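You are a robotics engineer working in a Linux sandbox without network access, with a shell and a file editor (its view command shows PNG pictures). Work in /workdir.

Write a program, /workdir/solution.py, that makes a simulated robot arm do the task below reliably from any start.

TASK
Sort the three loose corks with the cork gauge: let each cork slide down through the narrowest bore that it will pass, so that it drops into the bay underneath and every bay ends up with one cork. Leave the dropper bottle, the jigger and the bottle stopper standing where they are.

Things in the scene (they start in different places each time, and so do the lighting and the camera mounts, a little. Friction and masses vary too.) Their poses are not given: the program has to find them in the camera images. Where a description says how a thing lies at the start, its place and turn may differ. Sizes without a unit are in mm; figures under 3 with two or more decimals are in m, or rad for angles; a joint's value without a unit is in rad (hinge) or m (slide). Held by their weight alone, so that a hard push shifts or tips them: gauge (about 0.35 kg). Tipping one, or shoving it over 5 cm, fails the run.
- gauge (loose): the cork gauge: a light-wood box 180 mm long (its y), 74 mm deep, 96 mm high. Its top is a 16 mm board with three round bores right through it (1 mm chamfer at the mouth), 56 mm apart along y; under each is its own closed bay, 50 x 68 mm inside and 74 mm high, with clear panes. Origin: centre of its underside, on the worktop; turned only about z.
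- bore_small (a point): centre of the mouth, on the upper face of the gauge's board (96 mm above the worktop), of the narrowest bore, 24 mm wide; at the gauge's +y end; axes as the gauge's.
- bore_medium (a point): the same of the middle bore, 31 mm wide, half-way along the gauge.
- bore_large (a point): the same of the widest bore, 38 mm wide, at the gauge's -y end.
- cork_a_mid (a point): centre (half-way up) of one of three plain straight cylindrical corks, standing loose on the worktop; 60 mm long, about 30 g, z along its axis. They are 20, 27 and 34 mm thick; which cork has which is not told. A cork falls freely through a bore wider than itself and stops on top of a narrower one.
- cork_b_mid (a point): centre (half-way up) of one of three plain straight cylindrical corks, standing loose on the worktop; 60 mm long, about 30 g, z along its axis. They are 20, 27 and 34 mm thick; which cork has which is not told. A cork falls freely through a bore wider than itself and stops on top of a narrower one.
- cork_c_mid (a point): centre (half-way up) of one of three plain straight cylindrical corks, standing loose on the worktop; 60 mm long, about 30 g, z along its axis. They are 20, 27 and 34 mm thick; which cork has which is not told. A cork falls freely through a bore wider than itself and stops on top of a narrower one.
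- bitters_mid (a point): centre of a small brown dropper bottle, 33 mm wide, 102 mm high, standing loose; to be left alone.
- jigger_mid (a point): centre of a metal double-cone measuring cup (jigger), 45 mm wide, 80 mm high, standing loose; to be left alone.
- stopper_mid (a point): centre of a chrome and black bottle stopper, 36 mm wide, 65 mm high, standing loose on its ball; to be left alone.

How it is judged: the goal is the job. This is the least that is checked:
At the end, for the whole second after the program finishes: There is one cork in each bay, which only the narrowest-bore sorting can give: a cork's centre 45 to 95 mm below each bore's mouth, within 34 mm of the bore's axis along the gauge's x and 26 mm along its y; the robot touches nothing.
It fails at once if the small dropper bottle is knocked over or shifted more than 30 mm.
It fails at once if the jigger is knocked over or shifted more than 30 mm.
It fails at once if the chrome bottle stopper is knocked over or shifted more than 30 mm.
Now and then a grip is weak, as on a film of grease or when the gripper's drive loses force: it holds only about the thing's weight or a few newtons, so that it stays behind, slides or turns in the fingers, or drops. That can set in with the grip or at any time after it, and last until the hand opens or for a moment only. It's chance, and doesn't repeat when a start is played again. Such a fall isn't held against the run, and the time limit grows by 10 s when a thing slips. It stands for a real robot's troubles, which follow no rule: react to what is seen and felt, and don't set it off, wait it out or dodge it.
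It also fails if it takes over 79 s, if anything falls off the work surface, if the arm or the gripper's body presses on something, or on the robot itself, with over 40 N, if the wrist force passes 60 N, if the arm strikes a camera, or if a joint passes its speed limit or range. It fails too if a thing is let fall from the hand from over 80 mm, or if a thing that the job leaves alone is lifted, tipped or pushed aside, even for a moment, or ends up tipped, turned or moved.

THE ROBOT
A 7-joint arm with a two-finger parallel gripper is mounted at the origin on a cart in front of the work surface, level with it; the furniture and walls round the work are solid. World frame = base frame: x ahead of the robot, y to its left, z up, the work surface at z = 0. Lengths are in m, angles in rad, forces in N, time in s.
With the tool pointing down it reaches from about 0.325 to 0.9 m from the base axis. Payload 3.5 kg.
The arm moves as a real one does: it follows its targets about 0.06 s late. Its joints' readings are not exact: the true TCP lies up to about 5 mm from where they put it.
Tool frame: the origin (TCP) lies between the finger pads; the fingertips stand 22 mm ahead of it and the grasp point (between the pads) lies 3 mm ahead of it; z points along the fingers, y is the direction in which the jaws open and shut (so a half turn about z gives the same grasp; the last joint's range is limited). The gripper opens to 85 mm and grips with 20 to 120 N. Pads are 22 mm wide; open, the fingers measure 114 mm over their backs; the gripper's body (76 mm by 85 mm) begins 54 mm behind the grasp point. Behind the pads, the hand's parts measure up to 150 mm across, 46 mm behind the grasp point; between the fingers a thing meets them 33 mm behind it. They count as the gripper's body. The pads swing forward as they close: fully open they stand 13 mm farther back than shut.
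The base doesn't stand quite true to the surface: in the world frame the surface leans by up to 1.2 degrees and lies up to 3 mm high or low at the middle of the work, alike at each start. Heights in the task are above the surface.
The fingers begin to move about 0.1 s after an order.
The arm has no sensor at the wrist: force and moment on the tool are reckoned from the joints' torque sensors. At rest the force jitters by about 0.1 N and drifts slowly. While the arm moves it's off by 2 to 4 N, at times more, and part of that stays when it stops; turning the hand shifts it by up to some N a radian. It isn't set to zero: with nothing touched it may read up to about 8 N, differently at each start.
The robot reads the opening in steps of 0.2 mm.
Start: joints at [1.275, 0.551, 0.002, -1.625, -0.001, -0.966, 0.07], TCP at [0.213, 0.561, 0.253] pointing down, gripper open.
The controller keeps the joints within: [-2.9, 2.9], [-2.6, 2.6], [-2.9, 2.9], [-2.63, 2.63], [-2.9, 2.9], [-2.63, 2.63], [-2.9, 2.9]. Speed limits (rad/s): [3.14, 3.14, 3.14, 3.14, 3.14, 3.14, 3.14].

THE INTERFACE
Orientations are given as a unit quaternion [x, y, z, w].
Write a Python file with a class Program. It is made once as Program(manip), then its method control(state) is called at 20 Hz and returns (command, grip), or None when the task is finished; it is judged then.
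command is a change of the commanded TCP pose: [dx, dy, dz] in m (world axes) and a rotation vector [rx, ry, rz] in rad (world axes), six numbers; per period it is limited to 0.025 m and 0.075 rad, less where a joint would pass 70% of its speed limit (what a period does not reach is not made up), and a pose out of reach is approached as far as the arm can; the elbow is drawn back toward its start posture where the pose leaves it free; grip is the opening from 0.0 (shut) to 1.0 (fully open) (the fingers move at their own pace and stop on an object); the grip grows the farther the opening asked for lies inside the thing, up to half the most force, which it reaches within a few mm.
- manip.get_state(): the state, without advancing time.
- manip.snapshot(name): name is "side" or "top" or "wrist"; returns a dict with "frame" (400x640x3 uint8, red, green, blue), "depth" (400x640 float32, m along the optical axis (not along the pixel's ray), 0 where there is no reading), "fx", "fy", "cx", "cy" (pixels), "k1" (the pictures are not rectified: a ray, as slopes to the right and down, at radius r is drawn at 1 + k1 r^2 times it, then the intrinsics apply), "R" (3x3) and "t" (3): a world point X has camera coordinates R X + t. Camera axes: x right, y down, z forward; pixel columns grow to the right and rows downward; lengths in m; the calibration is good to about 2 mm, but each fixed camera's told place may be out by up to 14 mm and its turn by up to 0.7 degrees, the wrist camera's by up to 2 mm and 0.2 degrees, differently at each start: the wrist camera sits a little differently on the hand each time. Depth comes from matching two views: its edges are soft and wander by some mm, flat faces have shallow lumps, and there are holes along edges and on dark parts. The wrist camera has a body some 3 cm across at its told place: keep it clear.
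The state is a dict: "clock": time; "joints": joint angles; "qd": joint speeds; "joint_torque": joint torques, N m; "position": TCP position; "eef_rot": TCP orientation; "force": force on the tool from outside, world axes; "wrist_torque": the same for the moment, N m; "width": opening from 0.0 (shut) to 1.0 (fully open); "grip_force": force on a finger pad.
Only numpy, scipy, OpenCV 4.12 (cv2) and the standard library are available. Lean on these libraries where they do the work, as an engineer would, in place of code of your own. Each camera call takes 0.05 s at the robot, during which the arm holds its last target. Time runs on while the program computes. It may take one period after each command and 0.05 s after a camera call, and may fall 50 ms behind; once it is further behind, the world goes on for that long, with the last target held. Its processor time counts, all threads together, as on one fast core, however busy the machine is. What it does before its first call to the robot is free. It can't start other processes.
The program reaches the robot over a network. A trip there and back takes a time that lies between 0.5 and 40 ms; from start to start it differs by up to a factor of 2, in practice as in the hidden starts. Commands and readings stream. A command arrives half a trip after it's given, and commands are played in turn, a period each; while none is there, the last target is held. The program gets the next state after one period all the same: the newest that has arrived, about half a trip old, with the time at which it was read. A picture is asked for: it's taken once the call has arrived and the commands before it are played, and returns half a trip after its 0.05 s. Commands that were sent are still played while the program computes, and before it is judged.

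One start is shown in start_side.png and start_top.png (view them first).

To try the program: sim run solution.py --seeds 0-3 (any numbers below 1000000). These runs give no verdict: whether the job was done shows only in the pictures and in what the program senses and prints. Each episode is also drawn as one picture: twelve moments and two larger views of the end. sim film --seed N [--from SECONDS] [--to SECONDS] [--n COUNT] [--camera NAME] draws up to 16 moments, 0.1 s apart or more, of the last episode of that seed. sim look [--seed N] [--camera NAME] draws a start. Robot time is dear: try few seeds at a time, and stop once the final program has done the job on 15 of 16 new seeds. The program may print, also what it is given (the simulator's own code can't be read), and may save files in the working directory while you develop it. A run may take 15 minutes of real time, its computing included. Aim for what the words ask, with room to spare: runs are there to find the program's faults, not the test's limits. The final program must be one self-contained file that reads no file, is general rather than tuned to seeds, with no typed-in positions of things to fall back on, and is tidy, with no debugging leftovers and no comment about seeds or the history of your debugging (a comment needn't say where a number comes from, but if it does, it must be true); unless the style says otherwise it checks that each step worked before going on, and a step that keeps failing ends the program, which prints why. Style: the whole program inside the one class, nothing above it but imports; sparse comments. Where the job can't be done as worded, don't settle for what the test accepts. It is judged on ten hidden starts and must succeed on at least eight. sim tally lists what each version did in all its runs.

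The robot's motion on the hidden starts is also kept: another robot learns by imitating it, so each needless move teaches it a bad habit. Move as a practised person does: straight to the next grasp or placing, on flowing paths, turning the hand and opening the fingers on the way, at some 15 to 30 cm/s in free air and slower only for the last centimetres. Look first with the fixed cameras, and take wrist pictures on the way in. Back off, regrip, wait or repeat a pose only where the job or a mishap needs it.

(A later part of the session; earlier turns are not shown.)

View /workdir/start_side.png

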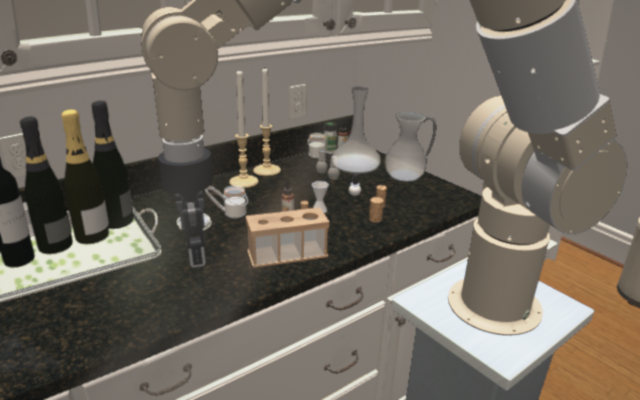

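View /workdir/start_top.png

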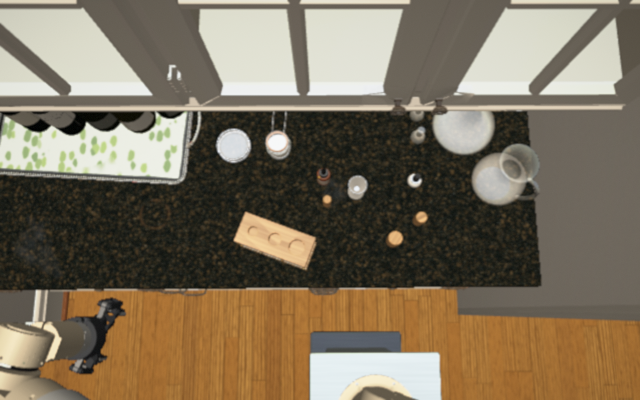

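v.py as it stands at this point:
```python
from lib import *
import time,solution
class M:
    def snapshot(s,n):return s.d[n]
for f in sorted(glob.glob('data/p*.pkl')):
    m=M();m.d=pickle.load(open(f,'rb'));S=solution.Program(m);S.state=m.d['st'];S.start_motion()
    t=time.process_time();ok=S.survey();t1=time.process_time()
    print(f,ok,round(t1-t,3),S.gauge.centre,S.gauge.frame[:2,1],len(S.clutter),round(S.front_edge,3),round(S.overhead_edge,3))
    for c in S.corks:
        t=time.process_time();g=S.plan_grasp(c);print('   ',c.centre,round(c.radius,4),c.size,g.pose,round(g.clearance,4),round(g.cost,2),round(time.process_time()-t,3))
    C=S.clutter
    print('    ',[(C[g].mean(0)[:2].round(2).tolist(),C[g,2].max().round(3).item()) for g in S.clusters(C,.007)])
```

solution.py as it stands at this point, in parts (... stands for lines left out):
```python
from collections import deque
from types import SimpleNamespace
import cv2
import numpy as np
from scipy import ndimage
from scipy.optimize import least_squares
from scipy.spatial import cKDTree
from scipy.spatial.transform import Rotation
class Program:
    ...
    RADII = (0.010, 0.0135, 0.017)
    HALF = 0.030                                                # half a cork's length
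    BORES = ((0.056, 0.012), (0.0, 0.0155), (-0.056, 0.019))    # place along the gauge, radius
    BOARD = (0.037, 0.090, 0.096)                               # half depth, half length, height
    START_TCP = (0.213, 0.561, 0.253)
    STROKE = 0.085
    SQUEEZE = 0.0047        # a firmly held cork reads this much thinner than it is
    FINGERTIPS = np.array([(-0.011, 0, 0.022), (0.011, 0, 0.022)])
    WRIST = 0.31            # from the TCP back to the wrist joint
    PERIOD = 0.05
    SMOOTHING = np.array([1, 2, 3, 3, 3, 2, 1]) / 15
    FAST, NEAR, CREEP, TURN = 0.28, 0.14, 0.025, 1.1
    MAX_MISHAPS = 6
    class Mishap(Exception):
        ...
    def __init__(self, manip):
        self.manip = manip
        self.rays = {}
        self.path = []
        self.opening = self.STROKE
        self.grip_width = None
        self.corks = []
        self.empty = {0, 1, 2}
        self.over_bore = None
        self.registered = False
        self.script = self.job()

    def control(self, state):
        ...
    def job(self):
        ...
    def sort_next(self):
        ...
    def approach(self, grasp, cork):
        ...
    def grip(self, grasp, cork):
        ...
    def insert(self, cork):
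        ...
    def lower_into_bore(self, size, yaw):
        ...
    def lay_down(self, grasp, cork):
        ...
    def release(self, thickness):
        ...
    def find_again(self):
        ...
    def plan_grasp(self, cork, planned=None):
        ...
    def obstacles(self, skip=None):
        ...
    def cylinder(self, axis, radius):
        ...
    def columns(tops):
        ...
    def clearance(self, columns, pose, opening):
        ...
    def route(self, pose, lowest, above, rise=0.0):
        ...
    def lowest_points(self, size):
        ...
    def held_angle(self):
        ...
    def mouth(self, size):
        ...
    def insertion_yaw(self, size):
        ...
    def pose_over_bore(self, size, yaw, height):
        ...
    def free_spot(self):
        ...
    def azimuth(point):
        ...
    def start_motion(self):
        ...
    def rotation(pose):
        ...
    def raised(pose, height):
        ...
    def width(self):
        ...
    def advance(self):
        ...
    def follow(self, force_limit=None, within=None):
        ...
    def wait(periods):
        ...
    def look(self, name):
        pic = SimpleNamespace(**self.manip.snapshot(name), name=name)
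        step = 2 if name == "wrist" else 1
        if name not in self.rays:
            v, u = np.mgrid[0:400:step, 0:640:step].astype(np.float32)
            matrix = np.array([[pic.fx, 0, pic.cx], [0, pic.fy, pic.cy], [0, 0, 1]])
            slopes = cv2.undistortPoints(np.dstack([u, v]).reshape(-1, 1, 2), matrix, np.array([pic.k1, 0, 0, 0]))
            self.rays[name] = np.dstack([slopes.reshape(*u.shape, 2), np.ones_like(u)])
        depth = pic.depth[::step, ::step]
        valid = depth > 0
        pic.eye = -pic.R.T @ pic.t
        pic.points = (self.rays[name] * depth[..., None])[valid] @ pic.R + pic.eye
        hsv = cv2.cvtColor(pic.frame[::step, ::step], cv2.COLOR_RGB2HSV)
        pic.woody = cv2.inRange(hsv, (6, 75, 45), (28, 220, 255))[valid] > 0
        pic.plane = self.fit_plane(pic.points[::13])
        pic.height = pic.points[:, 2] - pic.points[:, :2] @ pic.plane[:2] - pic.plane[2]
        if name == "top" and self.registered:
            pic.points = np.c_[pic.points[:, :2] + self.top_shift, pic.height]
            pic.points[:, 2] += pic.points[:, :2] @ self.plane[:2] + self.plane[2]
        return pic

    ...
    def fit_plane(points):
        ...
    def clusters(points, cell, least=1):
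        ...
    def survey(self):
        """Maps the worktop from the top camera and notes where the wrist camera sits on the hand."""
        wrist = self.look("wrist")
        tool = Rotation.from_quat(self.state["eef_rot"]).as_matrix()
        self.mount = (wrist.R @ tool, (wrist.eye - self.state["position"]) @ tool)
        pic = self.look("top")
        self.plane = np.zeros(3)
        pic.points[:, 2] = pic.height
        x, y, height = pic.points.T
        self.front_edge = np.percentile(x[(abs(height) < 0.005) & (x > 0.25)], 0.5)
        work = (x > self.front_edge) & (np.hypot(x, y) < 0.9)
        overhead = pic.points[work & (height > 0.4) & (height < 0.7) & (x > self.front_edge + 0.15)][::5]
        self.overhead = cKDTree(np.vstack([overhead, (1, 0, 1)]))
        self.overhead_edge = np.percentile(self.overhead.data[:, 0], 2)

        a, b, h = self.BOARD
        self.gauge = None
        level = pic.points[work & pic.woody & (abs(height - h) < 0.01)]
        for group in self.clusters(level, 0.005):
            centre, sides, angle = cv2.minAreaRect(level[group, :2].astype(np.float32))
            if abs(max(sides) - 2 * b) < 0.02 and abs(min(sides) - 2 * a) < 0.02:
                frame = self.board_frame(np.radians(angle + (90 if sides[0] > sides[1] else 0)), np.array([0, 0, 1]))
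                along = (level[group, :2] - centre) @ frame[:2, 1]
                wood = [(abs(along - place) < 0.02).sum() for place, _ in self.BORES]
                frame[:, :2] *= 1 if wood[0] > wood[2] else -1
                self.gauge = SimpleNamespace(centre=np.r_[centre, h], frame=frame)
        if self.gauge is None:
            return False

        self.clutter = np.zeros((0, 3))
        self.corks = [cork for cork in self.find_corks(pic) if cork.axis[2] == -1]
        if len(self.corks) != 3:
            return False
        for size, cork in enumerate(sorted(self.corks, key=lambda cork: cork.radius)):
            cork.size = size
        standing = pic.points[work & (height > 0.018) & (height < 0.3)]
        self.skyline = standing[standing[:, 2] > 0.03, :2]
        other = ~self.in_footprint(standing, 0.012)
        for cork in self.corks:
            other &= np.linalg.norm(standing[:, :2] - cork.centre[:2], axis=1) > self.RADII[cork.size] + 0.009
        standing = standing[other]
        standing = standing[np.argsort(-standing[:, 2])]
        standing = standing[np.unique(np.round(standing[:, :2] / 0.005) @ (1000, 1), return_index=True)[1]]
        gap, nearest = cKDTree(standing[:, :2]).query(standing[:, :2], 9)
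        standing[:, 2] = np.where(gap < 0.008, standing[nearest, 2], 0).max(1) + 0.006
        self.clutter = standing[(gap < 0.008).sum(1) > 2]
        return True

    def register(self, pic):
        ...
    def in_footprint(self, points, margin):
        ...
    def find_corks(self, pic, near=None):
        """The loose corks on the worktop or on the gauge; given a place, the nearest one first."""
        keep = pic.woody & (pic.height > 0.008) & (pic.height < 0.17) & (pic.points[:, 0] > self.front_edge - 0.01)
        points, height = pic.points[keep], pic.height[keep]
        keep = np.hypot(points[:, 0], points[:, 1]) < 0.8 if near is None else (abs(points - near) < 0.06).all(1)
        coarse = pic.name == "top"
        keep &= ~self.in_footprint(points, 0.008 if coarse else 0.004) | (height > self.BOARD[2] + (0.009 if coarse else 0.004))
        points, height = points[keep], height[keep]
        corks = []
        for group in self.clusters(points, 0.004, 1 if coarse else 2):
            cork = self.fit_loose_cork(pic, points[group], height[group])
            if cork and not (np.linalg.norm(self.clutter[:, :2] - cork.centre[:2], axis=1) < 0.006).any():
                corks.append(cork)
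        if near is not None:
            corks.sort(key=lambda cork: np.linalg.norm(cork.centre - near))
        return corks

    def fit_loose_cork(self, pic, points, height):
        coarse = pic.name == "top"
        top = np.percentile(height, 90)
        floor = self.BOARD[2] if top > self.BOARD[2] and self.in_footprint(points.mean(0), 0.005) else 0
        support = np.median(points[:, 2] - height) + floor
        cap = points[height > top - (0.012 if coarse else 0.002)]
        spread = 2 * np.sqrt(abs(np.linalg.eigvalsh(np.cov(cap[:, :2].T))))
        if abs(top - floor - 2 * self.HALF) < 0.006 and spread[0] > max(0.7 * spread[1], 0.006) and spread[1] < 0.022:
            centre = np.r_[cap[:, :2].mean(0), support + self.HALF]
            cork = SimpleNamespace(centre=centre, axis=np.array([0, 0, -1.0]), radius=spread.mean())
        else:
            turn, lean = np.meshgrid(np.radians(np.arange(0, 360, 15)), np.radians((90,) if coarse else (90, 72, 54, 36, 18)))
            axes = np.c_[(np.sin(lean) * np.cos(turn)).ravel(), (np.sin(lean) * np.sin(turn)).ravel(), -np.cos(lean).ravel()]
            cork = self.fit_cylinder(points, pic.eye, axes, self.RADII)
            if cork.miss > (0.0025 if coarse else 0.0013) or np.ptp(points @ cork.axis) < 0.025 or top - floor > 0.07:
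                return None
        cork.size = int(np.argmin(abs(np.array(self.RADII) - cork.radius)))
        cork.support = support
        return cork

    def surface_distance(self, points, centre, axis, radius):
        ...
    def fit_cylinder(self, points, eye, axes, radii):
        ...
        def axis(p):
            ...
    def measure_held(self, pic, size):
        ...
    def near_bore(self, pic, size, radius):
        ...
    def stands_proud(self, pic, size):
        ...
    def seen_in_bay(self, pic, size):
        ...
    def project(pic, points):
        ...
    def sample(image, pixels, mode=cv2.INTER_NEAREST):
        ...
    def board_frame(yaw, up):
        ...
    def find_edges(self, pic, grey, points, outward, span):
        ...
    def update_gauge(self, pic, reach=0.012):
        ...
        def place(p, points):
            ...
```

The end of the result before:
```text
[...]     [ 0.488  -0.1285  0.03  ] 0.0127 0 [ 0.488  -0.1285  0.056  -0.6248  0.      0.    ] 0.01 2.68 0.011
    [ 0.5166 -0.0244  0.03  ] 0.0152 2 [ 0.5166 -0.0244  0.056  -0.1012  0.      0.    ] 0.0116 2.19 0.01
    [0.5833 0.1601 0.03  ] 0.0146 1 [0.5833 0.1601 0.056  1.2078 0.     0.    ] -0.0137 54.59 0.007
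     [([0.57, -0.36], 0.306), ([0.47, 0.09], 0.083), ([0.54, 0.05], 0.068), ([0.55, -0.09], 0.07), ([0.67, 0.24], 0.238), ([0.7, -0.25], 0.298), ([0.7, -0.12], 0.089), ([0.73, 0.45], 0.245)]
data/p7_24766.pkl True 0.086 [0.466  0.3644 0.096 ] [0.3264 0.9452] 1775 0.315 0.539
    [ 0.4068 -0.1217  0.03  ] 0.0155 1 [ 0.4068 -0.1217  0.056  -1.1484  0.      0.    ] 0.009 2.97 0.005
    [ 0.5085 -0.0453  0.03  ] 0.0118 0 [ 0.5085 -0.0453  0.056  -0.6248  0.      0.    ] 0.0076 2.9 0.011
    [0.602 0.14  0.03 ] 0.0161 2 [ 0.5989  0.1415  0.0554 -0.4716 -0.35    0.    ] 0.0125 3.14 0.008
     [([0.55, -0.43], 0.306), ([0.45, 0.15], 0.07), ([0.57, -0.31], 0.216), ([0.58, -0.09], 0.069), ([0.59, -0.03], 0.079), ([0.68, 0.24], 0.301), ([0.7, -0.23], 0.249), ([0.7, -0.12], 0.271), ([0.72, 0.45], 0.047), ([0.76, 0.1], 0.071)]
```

```bash
cd /workdir; python3 - <<'E'
s=open('solution.py').read()
def rep(a,b):
    global s
    assert a in s,a
    s=s.replace(a,b)
rep("""        valid = depth > 0
        pic.eye""","""        valid = depth > 0
        if name == "top":
            # Drop the readings smeared between the wall cupboards and the worktop.
            window = np.ones((5, 5), np.uint8)
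            valid &= cv2.dilate(depth, window) - cv2.erode(np.where(valid, depth, 9), window) < 0.15
        pic.eye""")
rep("np.percentile(self.overhead.data[:, 0], 2)","np.median(self.overhead.data[:, 0])")
rep("""            if cork and not (np.linalg.norm(self.clutter[:, :2] - cork.centre[:2], axis=1) < 0.006).any():
                corks.append(cork)
""","""            if cork is None or (np.linalg.norm(self.clutter[:, :2] - cork.centre[:2], axis=1) < 0.006).any():
                continue
            above = (abs(x - cork.centre[0]) < 0.007) & (abs(y - cork.centre[1]) < 0.007) & (pic.height < 0.17)
            if not coarse or pic.woody[above].sum() > 0.6 * above.sum():
                corks.append(cork)
""")
rep("""        corks = []
        for group""","""        x, y, _ = pic.points.T
        corks = []
        for group""")
rep("""        if abs(top - floor - 2 * self.HALF) < 0.006 and spread[0] > max(0.7 * spread[1], 0.006) and spread[1] < 0.022:""",
"""        tall = abs(top - floor - 2 * self.HALF) < (0.012 if coarse else 0.004)
        if tall and spread[0] > max(0.5 * spread[1], 0.005) and spread[1] < 0.022:""")
open('solution.py','w').write(s)
E
OMP_NUM_THREADS=1 OPENBLAS_NUM_THREADS=1 python3 v.py
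```

```text
data/p0_14139.pkl True 0.106 [0.4427 0.2952 0.096 ] [0.5012 0.8653] 1715 0.322 0.644
    [0.4682 0.0944 0.03  ] 0.0126 1 [ 0.4682  0.0944  0.056  -0.363   0.      0.    ] 0.02 1.16 0.005
    [0.5134 0.0634 0.03  ] 0.0154 2 [0.5134 0.0634 0.056  0.1606 0.     0.    ] 0.0124 1.91 0.005
    [ 0.5246 -0.0666  0.03  ] 0.0087 0 [ 0.5246 -0.0666  0.056   1.2078  0.      0.    ] 0.0276 0.7 0.004
     [([0.55, -0.43], 0.306), ([0.58, -0.32], 0.222), ([0.58, -0.03], 0.072), ([0.6, 0.04], 0.078), ([0.61, 0.14], 0.102), ([0.68, 0.24], 0.087), ([0.7, -0.24], 0.19), ([0.71, -0.13], 0.089), ([0.75, 0.45], 0.067), ([0.76, -0.11], 0.111)]
data/p1_19735.pkl True 0.092 [0.4656 0.2491 0.096 ] [0.44  0.898] 1777 0.327 0.642
    [0.4654 0.0558 0.03  ] 0.0138 2 [0.4654 0.0558 0.056  1.2079 0.     0.    ] 0.0508 0.56 0.005
    [ 0.4666 -0.0665  0.03  ] 0.0109 1 [ 0.4666 -0.0665  0.056   1.2079  0.      0.    ] 0.0306 0.68 0.004
    [0.5234 0.1219 0.03  ] 0.0089 0 [ 0.5234  0.1219  0.056  -0.1011  0.      0.    ] 0.0227 1.06 0.005
     [([0.55, -0.43], 0.306), ([0.58, -0.31], 0.221), ([0.56, -0.05], 0.072), ([0.61, 0.06], 0.079), ([0.62, 0.18], 0.1), ([0.69, 0.25], 0.09), ([0.71, -0.24], 0.186), ([0.71, -0.12], 0.085), ([0.74, 0.45], 0.061), ([0.76, -0.12], 0.075)]
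data/p2_19792.pkl True 0.082 [0.3965 0.3084 0.096 ] [0.1538 0.9881] 1641 0.316 0.635
    [0.4529 0.1062 0.03  ] 0.0094 0 [0.4529 0.1062 0.056  1.2078 0.     0.    ] 0.0445 0.51 0.005
    [0.4648 0.0164 0.03  ] 0.0123 1 [0.4648 0.0164 0.056  1.2078 0.     0.    ] 0.052 0.6 0.004
    [ 0.4831 -0.136   0.03  ] 0.0156 2 [ 0.4831 -0.136   0.056  -0.363   0.      0.    ] 0.0145 2.04 0.004
     [([0.54, -0.44], 0.306), ([0.57, -0.32], 0.219), ([0.55, -0.09], 0.071), ([0.58, 0.13], 0.096), ([0.62, 0.0], 0.078), ([0.68, 0.23], 0.089), ([0.7, -0.26], 0.198), ([0.7, -0.13], 0.086), ([0.75, -0.13], 0.098)]
data/p3_19999.pkl True 0.082 [0.4959 0.3557 0.096 ] [-0.1068  0.9943] 1720 0.308 0.624
    [0.4347 0.0621 0.03  ] 0.0152 2 [0.4347 0.0621 0.056  0.946  0.     0.    ] 0.0214 0.65 0.004
    [ 0.4711 -0.111   0.03  ] 0.0113 1 [ 0.4711 -0.111   0.056  -0.8866  0.      0.    ] 0.0108 2.67 0.004
    [0.4952 0.012  0.03  ] 0.009 0 [ 0.4952  0.012   0.056  -0.1012  0.      0.    ] 0.0242 1.14 0.004
     [([0.53, -0.42], 0.306), ([0.56, -0.29], 0.218), ([0.54, -0.04], 0.072), ([0.55, 0.31], 0.051), ([0.59, 0.03], 0.08), ([0.58, 0.14], 0.102), ([0.69, -0.22], 0.191), ([0.66, 0.26], 0.089), ([0.69, -0.11], 0.085), ([0.71, 0.47], 0.048)]
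data/p4_20021.pkl True 0.086 [0.4556 0.2623 0.096 ] [0.4506 0.8927] 1709 0.307 0.627
    [0.4556 0.0671 0.03  ] 0.0144 2 [0.4556 0.0671 0.056  0.6843 0.     0.    ] 0.0228 0.76 0.005
    [ 0.4766 -0.119   0.03  ] 0.0128 1 [ 0.4766 -0.119   0.056  -0.6247  0.      0.    ] 0.0112 2.52 0.004
    [0.5261 0.0578 0.03  ] 0.0079 0 [0.5261 0.0578 0.056  0.4225 0.     0.    ] 0.0265 0.91 0.005
     [([0.53, -0.43], 0.306), ([0.56, -0.31], 0.222), ([0.55, -0.08], 0.071), ([0.57, 0.15], 0.106), ([0.61, 0.04], 0.081), ([0.67, 0.25], 0.087), ([0.69, -0.24], 0.191), ([0.69, -0.12], 0.089), ([0.73, 0.46], 0.06)]
data/p5_24690.pkl True 0.066 [0.4539 0.3514 0.096 ] [0.3224 0.9466] 1685 0.315 0.634
    [0.4247 0.0522 0.03  ] 0.0146 2 [0.4247 0.0522 0.056  0.4225 0.     0.    ] 0.0194 0.94 0.004
    [ 0.4384 -0.0334  0.03  ] 0.009 0 [ 0.4384 -0.0334  0.056   1.2079  0.      0.    ] 0.0413 0.64 0.004
    [0.482  0.0441 0.03  ] 0.0126 1 [0.482  0.0441 0.056  0.1607 0.     0.    ] 0.0219 1.0 0.004
     [([0.53, -0.44], 0.306), ([0.57, -0.32], 0.219), ([0.56, 0.06], 0.079), ([0.59, -0.09], 0.07), ([0.59, 0.16], 0.102), ([0.7, -0.24], 0.199), ([0.68, 0.24], 0.09), ([0.69, -0.12], 0.089), ([0.72, 0.46], 0.064)]
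data/p6_24692.pkl True 0.083 [0.5017 0.2327 0.096 ] [0.2119 0.9773] 1727 0.313 0.631
    [ 0.488  -0.1285  0.03  ] 0.0127 1 [ 0.488  -0.1285  0.056  -0.8866  0.      0.    ] 0.0128 2.44 0.004
    [ 0.5166 -0.0244  0.03  ] 0.0152 2 [ 0.5166 -0.0244  0.056  -0.363   0.      0.    ] 0.0148 1.91 0.004
    [0.5354 0.0464 0.03  ] 0.0096 0 [0.5354 0.0464 0.056  1.9932 0.     0.    ] 0.0239 1.54 0.004
     [([0.56, -0.43], 0.306), ([0.47, 0.09], 0.083), ([0.57, -0.32], 0.22), ([0.55, -0.09], 0.071), ([0.59, 0.16], 0.102), ([0.67, 0.24], 0.086), ([0.7, -0.24], 0.19), ([0.7, -0.12], 0.09), ([0.73, 0.45], 0.054)]
data/p7_24766.pkl True 0.082 [0.466  0.3644 0.096 ] [0.3256 0.9455] 1666 0.315 0.628
    [ 0.4068 -0.1217  0.03  ] 0.0155 2 [ 0.4068 -0.1217  0.056  -0.6248  0.      0.    ] 0.0179 1.7 0.004
    [0.4492 0.1502 0.03  ] 0.0084 0 [0.4492 0.1502 0.056  1.2078 0.     0.    ] 0.0668 0.47 0.004
    [ 0.5085 -0.0453  0.03  ] 0.0118 1 [ 0.5085 -0.0453  0.056   0.946   0.      0.    ] 0.0207 0.78 0.004
     [([0.54, -0.43], 0.306), ([0.57, -0.31], 0.216), ([0.58, -0.09], 0.069), ([0.59, -0.03], 0.079), ([0.61, 0.14], 0.104), ([0.68, 0.24], 0.089), ([0.7, -0.24], 0.201), ([0.7, -0.12], 0.087), ([0.72, 0.45], 0.047), ([0.75, -0.12], 0.102)]
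```

```bash
cd /workdir; cat > ed.py <<'E'
s=open('/workdir/solution.py').read()
def rep(a,b):
    global s
    assert s.count(a)==1,(s.count(a),a)
    s=s.replace(a,b); open('/workdir/solution.py','w').write(s)
E
python3 - <<'E'
from ed import rep
rep("""        other = ~self.in_footprint(standing, 0.012)
        for cork in self.corks:
            other &= np.linalg.norm(standing[:, :2] - cork.centre[:2], axis=1) > self.RADII[cork.size] + 0.009
""","""        other = ~self.in_footprint(standing, 0.01 + 0.2 * np.maximum(h - standing[:, 2:], 0))
        skirt = 0.008 + 0.3 * np.maximum(2 * self.HALF - standing[:, 2], 0)
        for cork in self.corks:
            other &= np.linalg.norm(standing[:, :2] - cork.centre[:2], axis=1) > self.RADII[cork.size] + skirt
""")
E
OMP_NUM_THREADS=1 OPENBLAS_NUM_THREADS=1 python3 v.py | grep -v '^ *\[('
cat > tail.py <<'E'

import pickle,time,os
Base=Program
np.set_printoptions(precision=4,suppress=True,linewidth=200)
class Program(Base):
    def __init__(s,m):
        super().__init__(m); s.log=[]; s.pics=[]; s.id='%06d'%(int.from_bytes(os.urandom(3),'big')%1000000); print('id',s.id)
        snap=m.snapshot
        class W:
            def snapshot(_,n):
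                c=snap(n); s.pics.append((s.state['clock'],n,c)); return c
        s.manip=W(); s.worst=0; s.weak=False
    def p(s,*a): print('  [%.2f]'%s.state['clock'],*a)
    def control(s,st):
        try: r=super().control(st)
        except Exception:
            s.dump(); raise
        s.log.append((st,s.sent.copy(),s.opening))
        w=bool(s.grip_width and st['grip_force']<30)
        if w!=s.weak: s.p('weak' if w else 'not weak',round(st['grip_force'],1),round(s.width()*1e3,1)); s.weak=w
        if r is None: s.dump()
        return r
    def dump(s): pickle.dump((s.pics,s.log),open('/workdir/data/r%s.pkl'%s.id,'wb'))
    def register(s,pic):
        r=super().register(pic); s.p('shift',r); return r
    def update_gauge(s,pic,*a):
        o=s.gauge.centre.copy(); r=super().update_gauge(pic,*a); s.p('gauge',r,((s.gauge.centre-o)*1e3).round(1)); return r
    def measure_held(s,pic,size):
        r=super().measure_held(pic,size); s.p('held',r,(s.held.centre*1e3).round(1),round(np.degrees(s.held_angle()),1)); return r
    def find_corks(s,pic,near=None):
        r=super().find_corks(pic,near)
        if s.registered and (near is None or not r or abs(r[0].axis[2])<.99 or np.linalg.norm(r[0].centre-near)>.006): s.p('corks',pic.name,near,[(c.centre,c.axis.round(2),c.size) for c in r])
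        return r
    def grip(s,g,c):
        s.p('grasp',g.pose.round(3),'clear',round(g.clearance,3),'r',round(c.radius,4),'direct',g.direct,'span',g.span)
        yield from super().grip(g,c)
    def lower_into_bore(s,size,yaw):
        n=len(s.log); r=yield from super().lower_into_bore(size,yaw)
        F=np.array([l[0]['force'] for l in s.log[n:]]); s.p('lowered',r,'dF',np.ptp(F[4:],axis=0).round(1) if len(F)>5 else 0); return r
    def stands_proud(s,pic,size):
        r=super().stands_proud(pic,size); s.p('proud',r,'inbay',(abs(s.near_bore(pic,size,s.BORES[size][1]+.003)+.032)<.007).sum()); return r
E
cat solution.py tail.py > dev.py; sim run dev.py --seeds 0-3
```

```text
data/p0_14139.pkl True 0.105 [0.4427 0.2952 0.096 ] [0.5012 0.8653] 1690 0.322 0.644
    [0.4682 0.0944 0.03  ] 0.0126 1 [ 0.4682  0.0944  0.056  -0.363   0.      0.    ] 0.02 1.16 0.005
    [0.5134 0.0634 0.03  ] 0.0154 2 [ 0.5134  0.0634  0.056  -0.363   0.      0.    ] 0.0231 1.21 0.005
    [ 0.5246 -0.0666  0.03  ] 0.0087 0 [ 0.5246 -0.0666  0.056   1.2078  0.      0.    ] 0.0276 0.7 0.004
data/p1_19735.pkl True 0.094 [0.4656 0.2491 0.096 ] [0.44  0.898] 1754 0.327 0.642
    [0.4654 0.0558 0.03  ] 0.0138 2 [0.4654 0.0558 0.056  1.2079 0.     0.    ] 0.0508 0.56 0.005
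    [ 0.4666 -0.0665  0.03  ] 0.0109 1 [ 0.4666 -0.0665  0.056   1.2079  0.      0.    ] 0.0306 0.68 0.004
    [0.5234 0.1219 0.03  ] 0.0089 0 [ 0.5234  0.1219  0.056  -0.1011  0.      0.    ] 0.0227 1.06 0.005
data/p2_19792.pkl True 0.087 [0.3965 0.3084 0.096 ] [0.1538 0.9881] 1629 0.316 0.635
    [0.4529 0.1062 0.03  ] 0.0094 0 [0.4529 0.1062 0.056  1.2078 0.     0.    ] 0.0445 0.51 0.005
    [0.4648 0.0164 0.03  ] 0.0123 1 [0.4648 0.0164 0.056  1.2078 0.     0.    ] 0.052 0.6 0.004
    [ 0.4831 -0.136   0.03  ] 0.0156 2 [ 0.4831 -0.136   0.056   1.2078  0.      0.    ] 0.0427 0.75 0.004
data/p3_19999.pkl True 0.092 [0.4959 0.3557 0.096 ] [-0.1068  0.9943] 1672 0.308 0.624
    [0.4347 0.0621 0.03  ] 0.0152 2 [0.4347 0.0621 0.056  0.946  0.     0.    ] 0.0214 0.65 0.005
    [ 0.4711 -0.111   0.03  ] 0.0113 1 [ 0.4711 -0.111   0.056   1.2078  0.      0.    ] 0.0567 0.72 0.004
    [0.4952 0.012  0.03  ] 0.009 0 [ 0.4952  0.012   0.056  -0.1012  0.      0.    ] 0.0242 1.14 0.005
data/p4_20021.pkl True 0.077 [0.4556 0.2623 0.096 ] [0.4506 0.8927] 1696 0.307 0.627
    [0.4556 0.0671 0.03  ] 0.0144 2 [0.4556 0.0671 0.056  0.6843 0.     0.    ] 0.0228 0.76 0.005
    [ 0.4766 -0.119   0.03  ] 0.0128 1 [ 0.4766 -0.119   0.056   1.2079  0.      0.    ] 0.0346 0.73 0.004
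    [0.5261 0.0578 0.03  ] 0.0079 0 [0.5261 0.0578 0.056  0.4225 0.     0.    ] 0.0265 0.91 0.005
data/p5_24690.pkl True 0.07 [0.4539 0.3514 0.096 ] [0.3224 0.9466] 1679 0.315 0.634
    [0.4247 0.0522 0.03  ] 0.0146 2 [0.4247 0.0522 0.056  0.4225 0.     0.    ] 0.0194 0.94 0.005
    [ 0.4384 -0.0334  0.03  ] 0.009 0 [ 0.4384 -0.0334  0.056   1.2079  0.      0.    ] 0.0413 0.64 0.004
    [0.482  0.0441 0.03  ] 0.0126 1 [0.482  0.0441 0.056  0.1607 0.     0.    ] 0.0219 1.0 0.005
data/p6_24692.pkl True 0.089 [0.5017 0.2327 0.096 ] [0.2119 0.9773] 1689 0.313 0.631
    [ 0.488  -0.1285  0.03  ] 0.0127 1 [ 0.488  -0.1285  0.056   1.2078  0.      0.    ] 0.03 0.74 0.005
    [ 0.5166 -0.0244  0.03  ] 0.0152 2 [ 0.5166 -0.0244  0.056   1.2078  0.      0.    ] 0.0212 0.66 0.005
    [0.5354 0.0464 0.03  ] 0.0096 0 [0.5354 0.0464 0.056  1.9932 0.     0.    ] 0.0239 1.54 0.005
data/p7_24766.pkl True 0.086 [0.466  0.3644 0.096 ] [0.3256 0.9455] 1645 0.315 0.628
    [ 0.4068 -0.1217  0.03  ] 0.0155 2 [ 0.4068 -0.1217  0.056   1.2078  0.      0.    ] 0.076 0.71 0.005
    [0.4492 0.1502 0.03  ] 0.0084 0 [0.4492 0.1502 0.056  1.2078 0.     0.    ] 0.0668 0.47 0.004
    [ 0.5085 -0.0453  0.03  ] 0.0118 1 [ 0.5085 -0.0453  0.056   0.946   0.      0.    ] 0.0207 0.78 0.005
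seed 0: stopped at 11.75 s: the program stopped with an error, or used up its computing time (11.75 s, 0.06 s of it while the program computed)
  peaks (forces smoothed over 0.04 s; joint_speed as a share of its limit): {'wrist_N': 6.35, 'joint_speed': 0.23}
  printed:
    Traceback (most recent call last):
      File "/workdir/dev.py", line 773, in control
        try: r=super().control(st)
               ~~~~~~~~~~~~~~~^^^^
      File "/workdir/dev.py", line 51, in control
        next(self.script)
        ~~~~^^^^^^^^^^^^^
      File "/workdir/dev.py", line 70, in job
        yield from self.sort_next()
      File "/workdir/dev.py", line 88, in sort_next
        yield from self.grip(grasp, cork)
      File "/workdir/dev.py", line 794, in grip
        yield from super().grip(g,c)
      File "/workdir/dev.py", line 136, in grip
        self.corks.remove(cork)
        ~~~~~~~~~~~~~~~~~^^^^^^
    ValueError: The truth value of an array with more than one element is ambiguous. Use a.any() or a.all()
    id 142099
      [2.27] gauge False [0. 0. 0.]
      [2.27] shift [-0.003  0.   ]
      [2.94] corks wrist [ 0.5206 -0.068   0.0292] []
    2.9 s: the cork is not where it was
      [3.96] gauge False [0. 0. 0.]
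      [3.96] corks wrist None [(array([ 0.5254, -0.0706,  0.0296]), array([ 0.,  0., -1.]), 0)]
      [4.47] grasp [ 0.527 -0.071  0.055  1.208  0.     0.   ] clear 0.028 r 0.0096 direct True span 0.02
      [7.64] held True [-0.6 -1.2 26.7] 0.4
      [7.64] gauge True [-3.7  0.6 -0.3]
      [8.86] lowered True dF [2.7 1.7 2.3]
      [9.36] proud False inbay 113
      [10.68] grasp [ 0.515  0.067  0.056 -0.101  0.     0.   ] clear 0.023 r 0.0159 direct True span 0.034
seed 1: stopped at 18.94 s: the arm or the gripper's body pressed on something with over 40 N (gripper body/arm wrist3 on worktop_c0) (18.94 s, 0.09 s of it while the program computed)
  peaks (forces smoothed over 0.04 s; joint_speed as a share of its limit): {'wrist_N': 42.63, 'joint_speed': 0.26}
  printed:
    id 523764
      [1.76] gauge True [ 0.4  0.2 -0. ]
      [1.76] shift [ 0.01  -0.016]
      [2.48] corks wrist [0.442  0.0464 0.03  ] [(array([0.4433, 0.0522, 0.0303]), array([ 0.,  0., -1.]), 2), (array([ 0.5128, -0.0099,  0.0296]), array([-0.  ,  0.02, -1.  ]), 2)]
      [2.48] grasp [0.443 0.052 0.056 1.208 0.    0.   ] clear 0.023 r 0.0157 direct True span 0.034
      [4.94] held True [-7.  -2.6 26.8] 0.2
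      [4.94] gauge True [ 0.5 -0.8 -0.4]
      [6.26] lowered True dF [2.3 1.4 2.3]
      [6.76] proud False inbay 520
      [8.42] corks wrist [ 0.481  -0.1273  0.0279] [(array([ 0.4817, -0.1358,  0.0284]), array([-0.04,  0.01, -1.  ]), 2)]
      [8.42] grasp [ 0.482 -0.136  0.054  1.208  0.     0.   ] clear 0.061 r 0.017 direct True span 0.034
      [11.73] held False [-0.1 -0.6 26. ] -0.4
      [11.73] gauge True [-0.4  0.7 -0.2]
    12.6 s: the hand met something on the way down
      [12.59] lowered False dF [1.7 1.5 7. ]
      [12.99] held False [-0.1 -0.6 26. ] -0.4
      [12.99] gauge True [0.2 0.3 0. ]
    13.9 s: the hand met something on the way down
      [13.86] lowered False dF [1.1 1.4 6.2]
      [14.26] held False [-0.1 -0.6 26. ] -0.4
      [14.26] gauge True [ 0.1  0.4 -0. ]
    15.1 s: the hand met something on the way down
      [15.12] lowered False dF [1.8 1.4 7.5]
      [15.53] held False [-0.1 -0.6 26. ] -0.4
      [15.53] gauge True [ 0.1  0.4 -0. ]
    16.4 s: the hand met something on the way down
      [16.39] lowered False dF [2.2 1.3 8.7]
seed 2: ran (19.06 s, 0.07 s of it while the program computed)
  peaks (forces smoothed over 0.04 s; joint_speed as a share of its limit): {'wrist_N': 5.95, 'joint_speed': 0.23}
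  printed:
    id 285911
      [1.84] gauge True [2.2 5.1 0. ]
      [1.84] shift [-0.01  -0.007]
      [2.50] corks wrist [0.4564 0.0465 0.0298] [(array([0.4616, 0.0509, 0.0298]), array([ 0.,  0., -1.]), 2)]
      [2.50] grasp [0.462 0.051 0.056 1.208 0.    0.   ] clear 0.049 r 0.0159 direct True span 0.034
      [4.71] held True [-1.6 -1.1 26.8] 0.7
      [4.71] gauge True [ 0.4  0.7 -0.2]
      [5.92] lowered True dF [2.  1.5 2.3]
      [6.42] proud False inbay 649
      [7.58] corks wrist [ 0.457  -0.0736  0.0286] [(array([ 0.4619, -0.0695,  0.029 ]), array([ 0.,  0., -1.]), 1)]
      [7.58] grasp [ 0.462 -0.07   0.055  1.208  0.     0.   ] clear 0.024 r 0.013 direct True span 0.027
      [10.23] held True [-1.8 -1.  26.5] 0.3
      [10.23] gauge True [-0.3  0.1 -0.2]
      [11.44] lowered True dF [2.4 2.1 3.4]
      [11.94] proud False inbay 252
      [13.20] grasp [ 0.517  0.119  0.056 -0.101  0.     0.   ] clear 0.024 r 0.0091 direct True span 0.02
      [15.62] held True [-0.8 -0.8 26.7] -0.2
      [15.62] gauge True [-0.3  2.  -0.3]
      [16.83] lowered True dF [2.1 2.8 3.1]
      [17.33] proud False inbay 107
    All three corks went down their bores.
seed 3: ran (20.7 s, 0.07 s of it while the program computed)
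  peaks (forces smoothed over 0.04 s; joint_speed as a share of its limit): {'wrist_N': 6.23, 'joint_speed': 0.22}
  printed:
    id 718597
      [1.63] gauge True [2.  6.3 0.1]
      [1.63] shift [0.    0.007]
      [2.25] corks wrist [0.4529 0.1135 0.0312] [(array([0.4586, 0.1234, 0.0315]), array([ 0.,  0., -1.]), 0)]
      [2.25] grasp [0.459 0.123 0.057 1.208 0.    0.   ] clear 0.033 r 0.0086 direct True span 0.02
      [4.87] held True [-4.2 -0.8 26.5] 0.7
      [4.87] gauge True [-0.3  0.3 -0.5]
      [6.13] lowered True dF [2.3 2.  2. ]
      [6.63] proud False inbay 1
      [8.10] corks wrist [0.4647 0.0209 0.0301] [(array([0.468 , 0.0274, 0.0307]), array([ 0.,  0., -1.]), 2)]
      [8.10] grasp [0.468 0.027 0.057 1.208 0.    0.   ] clear 0.056 r 0.0157 direct True span 0.034
      [10.82] held True [-1.5 -1.3 26.7] 0.4
      [10.82] gauge True [ 0.2 -0.3  0.2]
      [12.03] lowered True dF [2.2 2.3 2.2]
      [12.53] proud False inbay 289
      [14.34] corks wrist [ 0.4823 -0.1312  0.0283] [(array([ 0.4852, -0.1259,  0.0297]), array([ 0.,  0., -1.]), 1)]
      [14.34] grasp [ 0.485 -0.126  0.056  1.208  0.     0.   ] clear 0.043 r 0.0149 direct True span 0.027
      [17.26] held True [-1.6 -1.2 26.3] 0.1
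      [17.26] gauge True [ 0.2 -0.1  0.1]
      [18.48] lowered True dF [2.5 3.2 2.2]
      [18.98] proud False inbay 539
    All three corks went down their bores.
seed 0 drawn, picture: /workdir/pics/film_14_0.png
seed 1 drawn, picture: /workdir/pics/film_14_1.png
seed 2 drawn, picture: /workdir/pics/film_14_2.png
seed 3 drawn, picture: /workdir/pics/film_14_3.png
4 run
```

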